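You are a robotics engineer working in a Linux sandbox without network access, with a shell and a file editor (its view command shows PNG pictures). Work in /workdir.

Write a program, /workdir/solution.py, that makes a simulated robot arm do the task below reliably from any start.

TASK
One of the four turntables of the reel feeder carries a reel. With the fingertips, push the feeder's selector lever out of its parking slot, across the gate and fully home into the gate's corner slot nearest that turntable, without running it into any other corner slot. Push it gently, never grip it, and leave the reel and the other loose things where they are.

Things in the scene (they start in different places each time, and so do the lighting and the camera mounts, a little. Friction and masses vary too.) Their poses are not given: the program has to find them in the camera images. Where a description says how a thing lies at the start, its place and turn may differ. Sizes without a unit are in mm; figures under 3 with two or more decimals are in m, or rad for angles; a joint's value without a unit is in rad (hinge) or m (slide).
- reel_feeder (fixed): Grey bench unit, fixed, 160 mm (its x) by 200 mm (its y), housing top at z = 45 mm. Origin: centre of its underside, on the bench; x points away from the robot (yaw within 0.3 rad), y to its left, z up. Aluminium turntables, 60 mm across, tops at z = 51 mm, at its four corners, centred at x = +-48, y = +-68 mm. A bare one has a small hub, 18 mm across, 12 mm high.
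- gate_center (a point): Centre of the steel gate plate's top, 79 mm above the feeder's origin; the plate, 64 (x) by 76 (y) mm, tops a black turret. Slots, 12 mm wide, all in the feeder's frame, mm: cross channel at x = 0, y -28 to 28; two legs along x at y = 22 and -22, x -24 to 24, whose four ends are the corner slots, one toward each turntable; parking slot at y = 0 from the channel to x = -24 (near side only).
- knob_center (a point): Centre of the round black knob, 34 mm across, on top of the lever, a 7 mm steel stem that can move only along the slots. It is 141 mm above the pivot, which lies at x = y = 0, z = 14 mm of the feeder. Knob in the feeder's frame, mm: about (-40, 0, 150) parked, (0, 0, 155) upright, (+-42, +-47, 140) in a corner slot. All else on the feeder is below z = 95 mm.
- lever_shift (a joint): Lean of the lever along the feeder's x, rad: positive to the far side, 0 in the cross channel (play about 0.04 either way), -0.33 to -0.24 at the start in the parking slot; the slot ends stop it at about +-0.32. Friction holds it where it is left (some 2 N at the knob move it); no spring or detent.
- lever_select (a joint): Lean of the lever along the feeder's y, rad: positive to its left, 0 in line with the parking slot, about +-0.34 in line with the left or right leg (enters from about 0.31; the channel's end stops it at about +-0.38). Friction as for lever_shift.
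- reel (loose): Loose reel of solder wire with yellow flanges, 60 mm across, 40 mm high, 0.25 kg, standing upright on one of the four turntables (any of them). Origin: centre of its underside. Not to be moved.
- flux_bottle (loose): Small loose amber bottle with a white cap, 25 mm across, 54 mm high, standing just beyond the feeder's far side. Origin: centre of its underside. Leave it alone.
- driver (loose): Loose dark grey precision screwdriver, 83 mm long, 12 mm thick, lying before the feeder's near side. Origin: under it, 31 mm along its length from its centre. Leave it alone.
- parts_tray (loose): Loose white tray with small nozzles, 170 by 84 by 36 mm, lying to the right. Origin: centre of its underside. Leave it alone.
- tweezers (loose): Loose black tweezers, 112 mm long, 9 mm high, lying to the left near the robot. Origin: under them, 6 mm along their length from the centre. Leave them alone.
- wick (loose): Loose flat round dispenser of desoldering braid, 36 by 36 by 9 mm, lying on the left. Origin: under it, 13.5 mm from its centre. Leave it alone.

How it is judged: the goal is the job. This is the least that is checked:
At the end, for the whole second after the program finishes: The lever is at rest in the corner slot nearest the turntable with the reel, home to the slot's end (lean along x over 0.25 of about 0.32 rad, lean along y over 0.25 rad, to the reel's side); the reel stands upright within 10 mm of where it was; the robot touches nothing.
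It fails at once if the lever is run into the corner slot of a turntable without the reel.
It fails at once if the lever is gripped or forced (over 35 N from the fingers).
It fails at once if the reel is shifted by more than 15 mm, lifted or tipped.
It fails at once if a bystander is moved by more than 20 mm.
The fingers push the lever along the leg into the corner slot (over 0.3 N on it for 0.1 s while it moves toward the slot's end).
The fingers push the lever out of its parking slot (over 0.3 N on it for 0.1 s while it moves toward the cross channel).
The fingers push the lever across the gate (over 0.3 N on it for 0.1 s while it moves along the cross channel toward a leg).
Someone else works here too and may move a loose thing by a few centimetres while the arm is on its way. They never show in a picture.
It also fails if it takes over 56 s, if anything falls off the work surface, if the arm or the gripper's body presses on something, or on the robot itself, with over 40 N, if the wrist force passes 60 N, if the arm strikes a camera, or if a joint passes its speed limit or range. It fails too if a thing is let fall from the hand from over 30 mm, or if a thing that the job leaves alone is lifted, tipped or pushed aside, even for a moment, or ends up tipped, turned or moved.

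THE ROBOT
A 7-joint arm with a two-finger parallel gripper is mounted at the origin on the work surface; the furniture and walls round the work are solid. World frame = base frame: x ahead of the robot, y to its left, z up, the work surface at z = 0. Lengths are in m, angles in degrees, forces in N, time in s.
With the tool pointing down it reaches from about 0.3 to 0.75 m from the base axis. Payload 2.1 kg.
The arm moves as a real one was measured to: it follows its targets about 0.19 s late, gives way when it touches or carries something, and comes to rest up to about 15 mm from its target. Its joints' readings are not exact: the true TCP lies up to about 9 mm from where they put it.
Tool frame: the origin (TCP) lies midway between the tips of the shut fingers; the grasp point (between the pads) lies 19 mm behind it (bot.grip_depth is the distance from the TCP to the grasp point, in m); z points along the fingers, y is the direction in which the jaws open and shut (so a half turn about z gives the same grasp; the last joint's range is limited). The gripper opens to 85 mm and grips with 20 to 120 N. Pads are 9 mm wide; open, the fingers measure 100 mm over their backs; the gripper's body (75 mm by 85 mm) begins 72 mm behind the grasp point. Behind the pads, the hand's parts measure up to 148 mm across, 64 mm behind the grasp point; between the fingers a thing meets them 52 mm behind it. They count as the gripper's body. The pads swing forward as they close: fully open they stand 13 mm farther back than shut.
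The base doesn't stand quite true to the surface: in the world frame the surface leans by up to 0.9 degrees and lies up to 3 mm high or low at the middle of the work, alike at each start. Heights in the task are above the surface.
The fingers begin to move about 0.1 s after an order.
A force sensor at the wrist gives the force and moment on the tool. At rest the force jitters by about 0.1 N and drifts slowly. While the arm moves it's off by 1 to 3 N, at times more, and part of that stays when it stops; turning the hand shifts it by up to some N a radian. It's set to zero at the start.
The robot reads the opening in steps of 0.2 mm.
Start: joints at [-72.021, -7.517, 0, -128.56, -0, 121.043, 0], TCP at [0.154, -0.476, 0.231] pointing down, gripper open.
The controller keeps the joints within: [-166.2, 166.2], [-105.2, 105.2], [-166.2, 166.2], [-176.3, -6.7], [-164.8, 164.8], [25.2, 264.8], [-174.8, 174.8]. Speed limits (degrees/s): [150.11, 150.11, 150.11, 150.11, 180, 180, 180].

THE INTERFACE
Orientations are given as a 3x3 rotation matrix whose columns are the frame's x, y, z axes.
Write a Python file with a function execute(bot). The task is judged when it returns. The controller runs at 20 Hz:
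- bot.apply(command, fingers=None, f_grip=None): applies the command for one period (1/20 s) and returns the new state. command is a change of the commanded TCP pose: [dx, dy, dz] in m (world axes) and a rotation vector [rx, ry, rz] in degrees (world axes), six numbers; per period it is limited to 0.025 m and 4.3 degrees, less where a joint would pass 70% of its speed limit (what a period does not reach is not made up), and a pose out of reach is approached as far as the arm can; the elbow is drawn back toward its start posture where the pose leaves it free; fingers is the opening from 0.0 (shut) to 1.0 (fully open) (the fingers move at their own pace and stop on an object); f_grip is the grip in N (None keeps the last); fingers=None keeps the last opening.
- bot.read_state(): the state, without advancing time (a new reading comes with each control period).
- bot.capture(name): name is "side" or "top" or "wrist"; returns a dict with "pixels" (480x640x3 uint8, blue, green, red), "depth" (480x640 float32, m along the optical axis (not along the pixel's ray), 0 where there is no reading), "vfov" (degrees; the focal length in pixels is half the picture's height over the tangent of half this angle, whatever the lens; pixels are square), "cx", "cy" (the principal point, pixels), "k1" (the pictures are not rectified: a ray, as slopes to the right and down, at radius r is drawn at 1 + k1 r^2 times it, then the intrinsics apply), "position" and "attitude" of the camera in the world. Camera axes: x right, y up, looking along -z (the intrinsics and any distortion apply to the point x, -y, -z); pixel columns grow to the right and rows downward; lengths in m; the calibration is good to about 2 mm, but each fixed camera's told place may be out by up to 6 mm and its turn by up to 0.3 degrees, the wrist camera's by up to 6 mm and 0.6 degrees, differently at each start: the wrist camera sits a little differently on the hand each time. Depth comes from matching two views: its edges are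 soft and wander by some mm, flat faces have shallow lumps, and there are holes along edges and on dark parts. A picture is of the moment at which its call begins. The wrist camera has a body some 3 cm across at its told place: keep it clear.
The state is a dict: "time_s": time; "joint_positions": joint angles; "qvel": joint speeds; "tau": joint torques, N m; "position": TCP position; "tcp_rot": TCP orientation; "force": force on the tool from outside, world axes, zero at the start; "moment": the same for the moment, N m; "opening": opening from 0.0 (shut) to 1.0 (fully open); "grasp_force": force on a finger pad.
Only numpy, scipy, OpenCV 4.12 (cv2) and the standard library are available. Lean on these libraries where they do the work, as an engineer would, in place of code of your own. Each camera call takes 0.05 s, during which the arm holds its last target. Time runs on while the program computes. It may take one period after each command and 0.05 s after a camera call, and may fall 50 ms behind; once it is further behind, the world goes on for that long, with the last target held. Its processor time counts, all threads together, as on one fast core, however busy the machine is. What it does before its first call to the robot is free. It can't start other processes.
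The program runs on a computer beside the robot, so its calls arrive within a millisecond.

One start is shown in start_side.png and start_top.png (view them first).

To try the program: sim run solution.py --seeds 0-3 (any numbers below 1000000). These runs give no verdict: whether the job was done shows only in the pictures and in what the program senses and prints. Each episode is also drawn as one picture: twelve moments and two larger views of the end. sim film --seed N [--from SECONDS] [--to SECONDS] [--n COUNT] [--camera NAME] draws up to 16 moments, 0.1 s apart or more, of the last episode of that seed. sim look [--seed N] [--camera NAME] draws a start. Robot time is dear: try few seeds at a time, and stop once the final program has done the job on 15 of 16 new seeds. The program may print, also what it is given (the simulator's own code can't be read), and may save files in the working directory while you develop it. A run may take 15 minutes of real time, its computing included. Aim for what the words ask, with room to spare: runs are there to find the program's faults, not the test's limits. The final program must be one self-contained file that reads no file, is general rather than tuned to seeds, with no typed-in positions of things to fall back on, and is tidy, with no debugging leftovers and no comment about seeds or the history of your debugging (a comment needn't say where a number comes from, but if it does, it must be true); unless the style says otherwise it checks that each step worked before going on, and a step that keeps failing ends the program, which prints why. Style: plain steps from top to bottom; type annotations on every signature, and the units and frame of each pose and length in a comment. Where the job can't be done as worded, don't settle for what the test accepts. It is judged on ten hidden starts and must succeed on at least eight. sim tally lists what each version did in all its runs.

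View /workdir/start_side.png

View /workdir/start_top.png

```bash
cd /workdir; ls -la; sim --help; sim run --help; sim look --help; sim film --help; nproc
```

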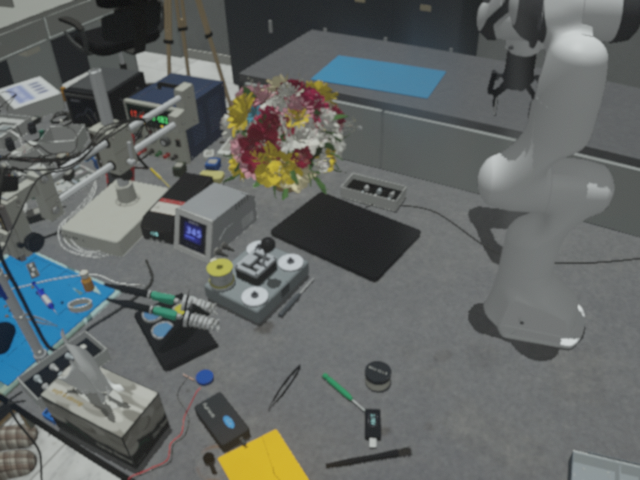

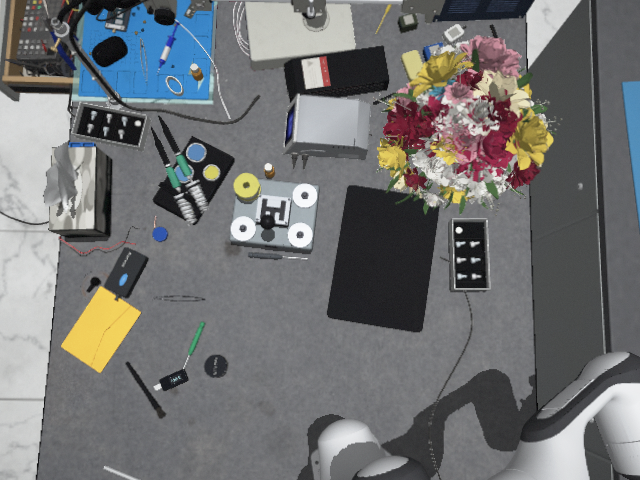

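```text
total 884
drwxr-xr-x  3 agent agent   4096 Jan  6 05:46 .
drwxr-xr-x 23 root  root    4096 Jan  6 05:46 ..
drwxr-xr-x  2 agent agent   4096 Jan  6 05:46 pics
-rw-r--r--  1 agent agent 411946 Jan  1  1970 start_side.png
-rw-r--r--  1 agent agent 475769 Jan  1  1970 start_top.png
usage: sim [-h] {run,look,film,tally} ...

positional arguments:
  {run,look,film,tally}

options:
  -h, --help            show this help message and exit
usage: sim run [-h] [--seeds SEEDS] [--film] program

positional arguments:
  program

options:
  -h, --help     show this help message and exit
  --seeds SEEDS
  --film
usage: sim look [-h] [--seed SEED] [--camera CAMERA]

options:
  -h, --help       show this help message and exit
  --seed SEED
  --camera CAMERA
usage: sim film [-h] [--seed SEED] [--from START] [--to STOP] [--n N]
                [--camera CAMERA]

options:
  -h, --help       show this help message and exit
  --seed SEED
  --from START
  --to STOP
  --n N
  --camera CAMERA
4
```

```bash
cd /workdir; mkdir -p dev; cat > dev/grab.py <<'E'
import pickle, os, time
def execute(bot):
    d={n:bot.capture(n) for n in ("side","top","wrist")}
    d['state']=bot.read_state()
    print(d['state'], bot.grip_depth)
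    for n in ("side","top","wrist"):
        print(n,{k:v for k,v in d[n].items() if k not in('pixels','depth')})
    pickle.dump(d,open('/workdir/dev/grab_%d.pkl'%(time.time()*1000),'wb'))
E
time sim run dev/grab.py --seeds 0-3; ls -la dev pics; sim tally; python3 -c "import matplotlib; print(matplotlib.__version__)"
```

```text
seed 0: ran (1.45 s)
  peaks (forces smoothed over 0.04 s; joint_speed as a share of its limit): {'wrist_N': 0.06, 'joint_speed': 0.0}
  printed:
    {'time_s': 0.15, 'joint_positions': array([-7.20208646e+01, -7.32204904e+00, -3.71698836e-05, -1.28545831e+02,
            5.19858639e-05,  1.21039443e+02, -5.64894990e-05]), 'qvel': array([ 0.04837455,  0.08224174, -0.06575832,  0.0804676 ,  0.16302881,
            0.03249479, -0.04906543]), 'tau': array([ 2.54192971e-01, -2.66331033e+01,  1.26036378e-01,  2.34691534e+01,
            6.59220149e-01,  2.48410878e+00,  1.59894019e-03]), 'position': array([ 0.15425415, -0.47533478,  0.22972103]), 'tcp_rot': array([[ 3.08668924e-01, -9.51169023e-01, -9.92272844e-04],
           [-9.51164100e-01, -3.08670519e-01,  3.06048320e-03],
           [-3.21732219e-03, -8.61748946e-07, -9.99994824e-01]]), 'force': array([-0.00624785,  0.07062449, -0.07012735]), 'moment': array([ 0.00504807, -0.01110687, -0.00337635]), 'grasp_force': 0.0, 'opening': 1.0004683840749415} 0.0187
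    side {'vfov': 45.698937415195545, 'cx': 324.09968412325986, 'cy': 235.3084204773533, 'k1': -0.12896103939431217, 'position': array([-0.05233562,  0.99451201,  0.90790966]), 'attitude': array([[-0.88136309,  0.28099089, -0.37979366],
           [-0.47242985, -0.52933828,  0.70470634],
           [-0.00302327,  0.80052802,  0.59928771]])}
    top {'vfov': 44.056135473274686, 'cx': 320.36589944699745, 'cy': 242.77014703395167, 'k1': 0.050434199847742125, 'position': array([0.31246851, 0.08514511, 1.41682963]), 'attitude': array([[ 2.65205773e-03,  9.92493454e-01, -1.22269009e-01],
           [-9.99996481e-01,  2.63954364e-03, -2.64323805e-04],
           [ 6.03947391e-05,  1.22269280e-01,  9.92496962e-01]])}
    wrist {'vfov': 69.36716638649597, 'cx': 317.7869659129572, 'cy': 240.61870151389803, 'k1': -0.049789798635526544, 'position': array([ 0.13883894, -0.40554919,  0.40192101]), 'attitude': array([[ 0.95118243, -0.29894942, -0.07668922],
           [ 0.30862731,  0.92047272,  0.23974812],
           [-0.00108222, -0.25171259,  0.96780143]])}
seed 1: ran (1.45 s)
  peaks (forces smoothed over 0.04 s; joint_speed as a share of its limit): {'wrist_N': 0.06, 'joint_speed': 0.0}
  printed:
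    {'time_s': 0.15, 'joint_positions': array([-7.20207109e+01, -7.32211135e+00, -1.69563161e-04, -1.28545132e+02,
           -2.19867756e-05,  1.21039430e+02, -2.29155447e-04]), 'qvel': array([-0.0849154 ,  0.04710466, -0.07902051, -0.08573489, -0.03768186,
           -0.04606518, -0.02767073]), 'tau': array([  0.19974298, -26.63179177,   0.14728037,  23.49322266,
             0.67950756,   2.50169068,   0.03279727]), 'position': array([ 0.15425573, -0.47533979,  0.22972714]), 'tcp_rot': array([[ 3.08672810e-01, -9.51167765e-01, -9.89017364e-04],
           [-9.51162882e-01, -3.08674395e-01,  3.04781764e-03],
           [-3.20427023e-03, -6.18288777e-08, -9.99994866e-01]]), 'force': array([ 0.08661514, -0.02329101,  0.00749593]), 'moment': array([-0.00013176, -0.00548749, -0.00942518]), 'grasp_force': 0.0, 'opening': 1.0004683840749415} 0.0187
    side {'vfov': 45.698937415195545, 'cx': 324.09968412325986, 'cy': 235.3084204773533, 'k1': -0.12896103939431217, 'position': array([-0.0344897 ,  0.99945953,  0.93091961]), 'attitude': array([[-0.88980511,  0.28231097, -0.35853505],
           [-0.45632898, -0.54481683,  0.70351864],
           [ 0.0032751 ,  0.78960442,  0.61360748]])}
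    top {'vfov': 44.056135473274686, 'cx': 320.36589944699745, 'cy': 242.77014703395167, 'k1': 0.050434199847742125, 'position': array([0.31219348, 0.07446309, 1.41232833]), 'attitude': array([[-0.01916602,  0.99502068, -0.09780859],
           [-0.99981231, -0.01879724,  0.00469055],
           [ 0.00282866,  0.09788013,  0.99519419]])}
    wrist {'vfov': 69.36716638649597, 'cx': 317.7869659129572, 'cy': 240.61870151389803, 'k1': -0.049789798635526544, 'position': array([ 0.13884214, -0.40554851,  0.40191982]), 'attitude': array([[ 0.95118243, -0.29894942, -0.07668922],
           [ 0.30862731,  0.92047272,  0.23974812],
           [-0.00108222, -0.25171259,  0.96780143]])}
seed 2: ran (1.45 s)
  peaks (forces smoothed over 0.04 s; joint_speed as a share of its limit): {'wrist_N': 0.06, 'joint_speed': 0.0}
  printed:
    {'time_s': 0.15, 'joint_positions': array([-7.20204232e+01, -7.32196222e+00,  1.86201299e-04, -1.28545834e+02,
           -4.13203183e-04,  1.21038879e+02, -1.04486141e-04]), 'qvel': array([ 0.07456922, -0.02921728,  0.09149656, -0.00832513, -0.0153737 ,
            0.10464689,  0.07905046]), 'tau': array([  0.25118256, -26.67151808,   0.12676843,  23.46460981,
             0.73104028,   2.47733833,   0.04027783]), 'position': array([ 0.15425702, -0.47533057,  0.22971939]), 'tcp_rot': array([[ 3.08684696e-01, -9.51163894e-01, -1.00291917e-03],
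           [-9.51158942e-01, -3.08686326e-01,  3.06902201e-03],
           [-3.22873036e-03,  6.57540668e-06, -9.99994788e-01]]), 'force': array([-0.06382469, -0.00590178,  0.03652268]), 'moment': array([ 0.01053287, -0.0063788 , -0.01260347]), 'grasp_force': 0.0, 'opening': 1.0004683840749415} 0.0187
    side {'vfov': 45.698937415195545, 'cx': 324.09968412325986, 'cy': 235.3084204773533, 'k1': -0.12896103939431217, 'position': array([-0.02946706,  0.99441631,  0.92593943]), 'attitude': array([[-0.87794726,  0.2837768 , -0.3855896 ],
           [-0.47858862, -0.54158958,  0.69111045],
           [-0.0127102 ,  0.79129732,  0.61129943]])}
    top {'vfov': 44.056135473274686, 'cx': 320.36589944699745, 'cy': 242.77014703395167, 'k1': 0.050434199847742125, 'position': array([0.29879557, 0.06688331, 1.44133763]), 'attitude': array([[-0.02931429,  0.99251835, -0.11852421],
           [-0.9995364 , -0.03008228, -0.00469537],
           [-0.00822572,  0.11833162,  0.99294006]])}
    wrist {'vfov': 69.36716638649597, 'cx': 317.7869659129572, 'cy': 240.61870151389803, 'k1': -0.049789798635526544, 'position': array([ 0.13884363, -0.40554476,  0.40191785]), 'attitude': array([[ 0.95118243, -0.29894942, -0.07668922],
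           [ 0.30862731,  0.92047272,  0.23974812],
           [-0.00108222, -0.25171259,  0.96780143]])}
seed 3: ran (1.45 s)
  peaks (forces smoothed over 0.04 s; joint_speed as a share of its limit): {'wrist_N': 0.06, 'joint_speed': 0.0}
  printed:
    {'time_s': 0.15, 'joint_positions': array([-7.20209554e+01, -7.32184056e+00,  1.00659538e-04, -1.28545557e+02,
            3.46880247e-04,  1.21039420e+02, -2.91808357e-04]), 'qvel': array([ 0.04815171,  0.08062773,  0.03530163,  0.02963945,  0.0494116 ,
            0.07689981, -0.13814235]), 'tau': array([ 2.99052464e-01, -2.66145528e+01,  1.84922312e-01,  2.34763722e+01,
            7.13786196e-01,  2.45078337e+00,  1.19143237e-02]), 'position': array([ 0.15425601, -0.4753358 ,  0.22972137]), 'tcp_rot': array([[ 3.08671069e-01, -9.51168331e-01, -9.88139320e-04],
           [-9.51163406e-01, -3.08672651e-01,  3.06103095e-03],
           [-3.21656729e-03, -4.96973531e-06, -9.99994827e-01]]), 'force': array([ 0.04265148, -0.07721597, -0.09956303]), 'moment': array([-0.00669   , -0.01746216,  0.00995458]), 'grasp_force': 0.0, 'opening': 1.0004683840749415} 0.0187
    side {'vfov': 45.698937415195545, 'cx': 324.09968412325986, 'cy': 235.3084204773533, 'k1': -0.12896103939431217, 'position': array([-0.05255066,  0.99196564,  0.92289441]), 'attitude': array([[-0.85655985,  0.3382741 , -0.38971253],
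           [-0.51502635, -0.51288248,  0.68680377],
           [ 0.0324512 ,  0.78900076,  0.61353462]])}
    top {'vfov': 44.056135473274686, 'cx': 320.36589944699745, 'cy': 242.77014703395167, 'k1': 0.050434199847742125, 'position': array([0.31398689, 0.06646705, 1.43608008]), 'attitude': array([[-0.01249436,  0.99437021, -0.10522252],
           [-0.99990466, -0.01304355, -0.00453274],
           [-0.0058797 ,  0.10515585,  0.99443837]])}
    wrist {'vfov': 69.36716638649597, 'cx': 317.7869659129572, 'cy': 240.61870151389803, 'k1': -0.049789798635526544, 'position': array([ 0.13884042, -0.4055486 ,  0.40192035]), 'attitude': array([[ 0.95118243, -0.29894942, -0.07668922],
           [ 0.30862731,  0.92047272,  0.23974812],
           [-0.00108222, -0.25171259,  0.96780143]])}
4 run
dev:
total 25228
drwxr-xr-x 2 agent agent    4096 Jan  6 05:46 .
drwxr-xr-x 4 agent agent    4096 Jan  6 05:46 ..
-rw-r--r-- 1 agent agent     359 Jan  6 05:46 grab.py
-rw-r--r-- 1 agent agent 6453047 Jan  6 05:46 grab_1799214399829.pkl
-rw-r--r-- 1 agent agent 6453047 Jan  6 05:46 grab_1799214399863.pkl
-rw-r--r-- 1 agent agent 6453047 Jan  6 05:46 grab_1799214399903.pkl
-rw-r--r-- 1 agent agent 6453047 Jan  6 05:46 grab_1799214399988.pkl

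pics:
total 8
drwxr-xr-x 2 agent agent 4096 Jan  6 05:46 .
drwxr-xr-x 4 agent agent 4096 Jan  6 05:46 ..
version 1, dev/grab.py: 4 runs, on seeds 0-3; peak wrist force 0 N, highest fall 0 mm, largest shift of a thing to be left alone 0 mm
The program as it stands hasn't run.

real	0m11.244s
user	0m0.041s
sys	0m0.004s
Traceback (most recent call last):
  File "<string>", line 1, in <module>
    import matplotlib; print(matplotlib.__version__)
    ^^^^^^^^^^^^^^^^^
ModuleNotFoundError: No module named 'matplotlib'
```

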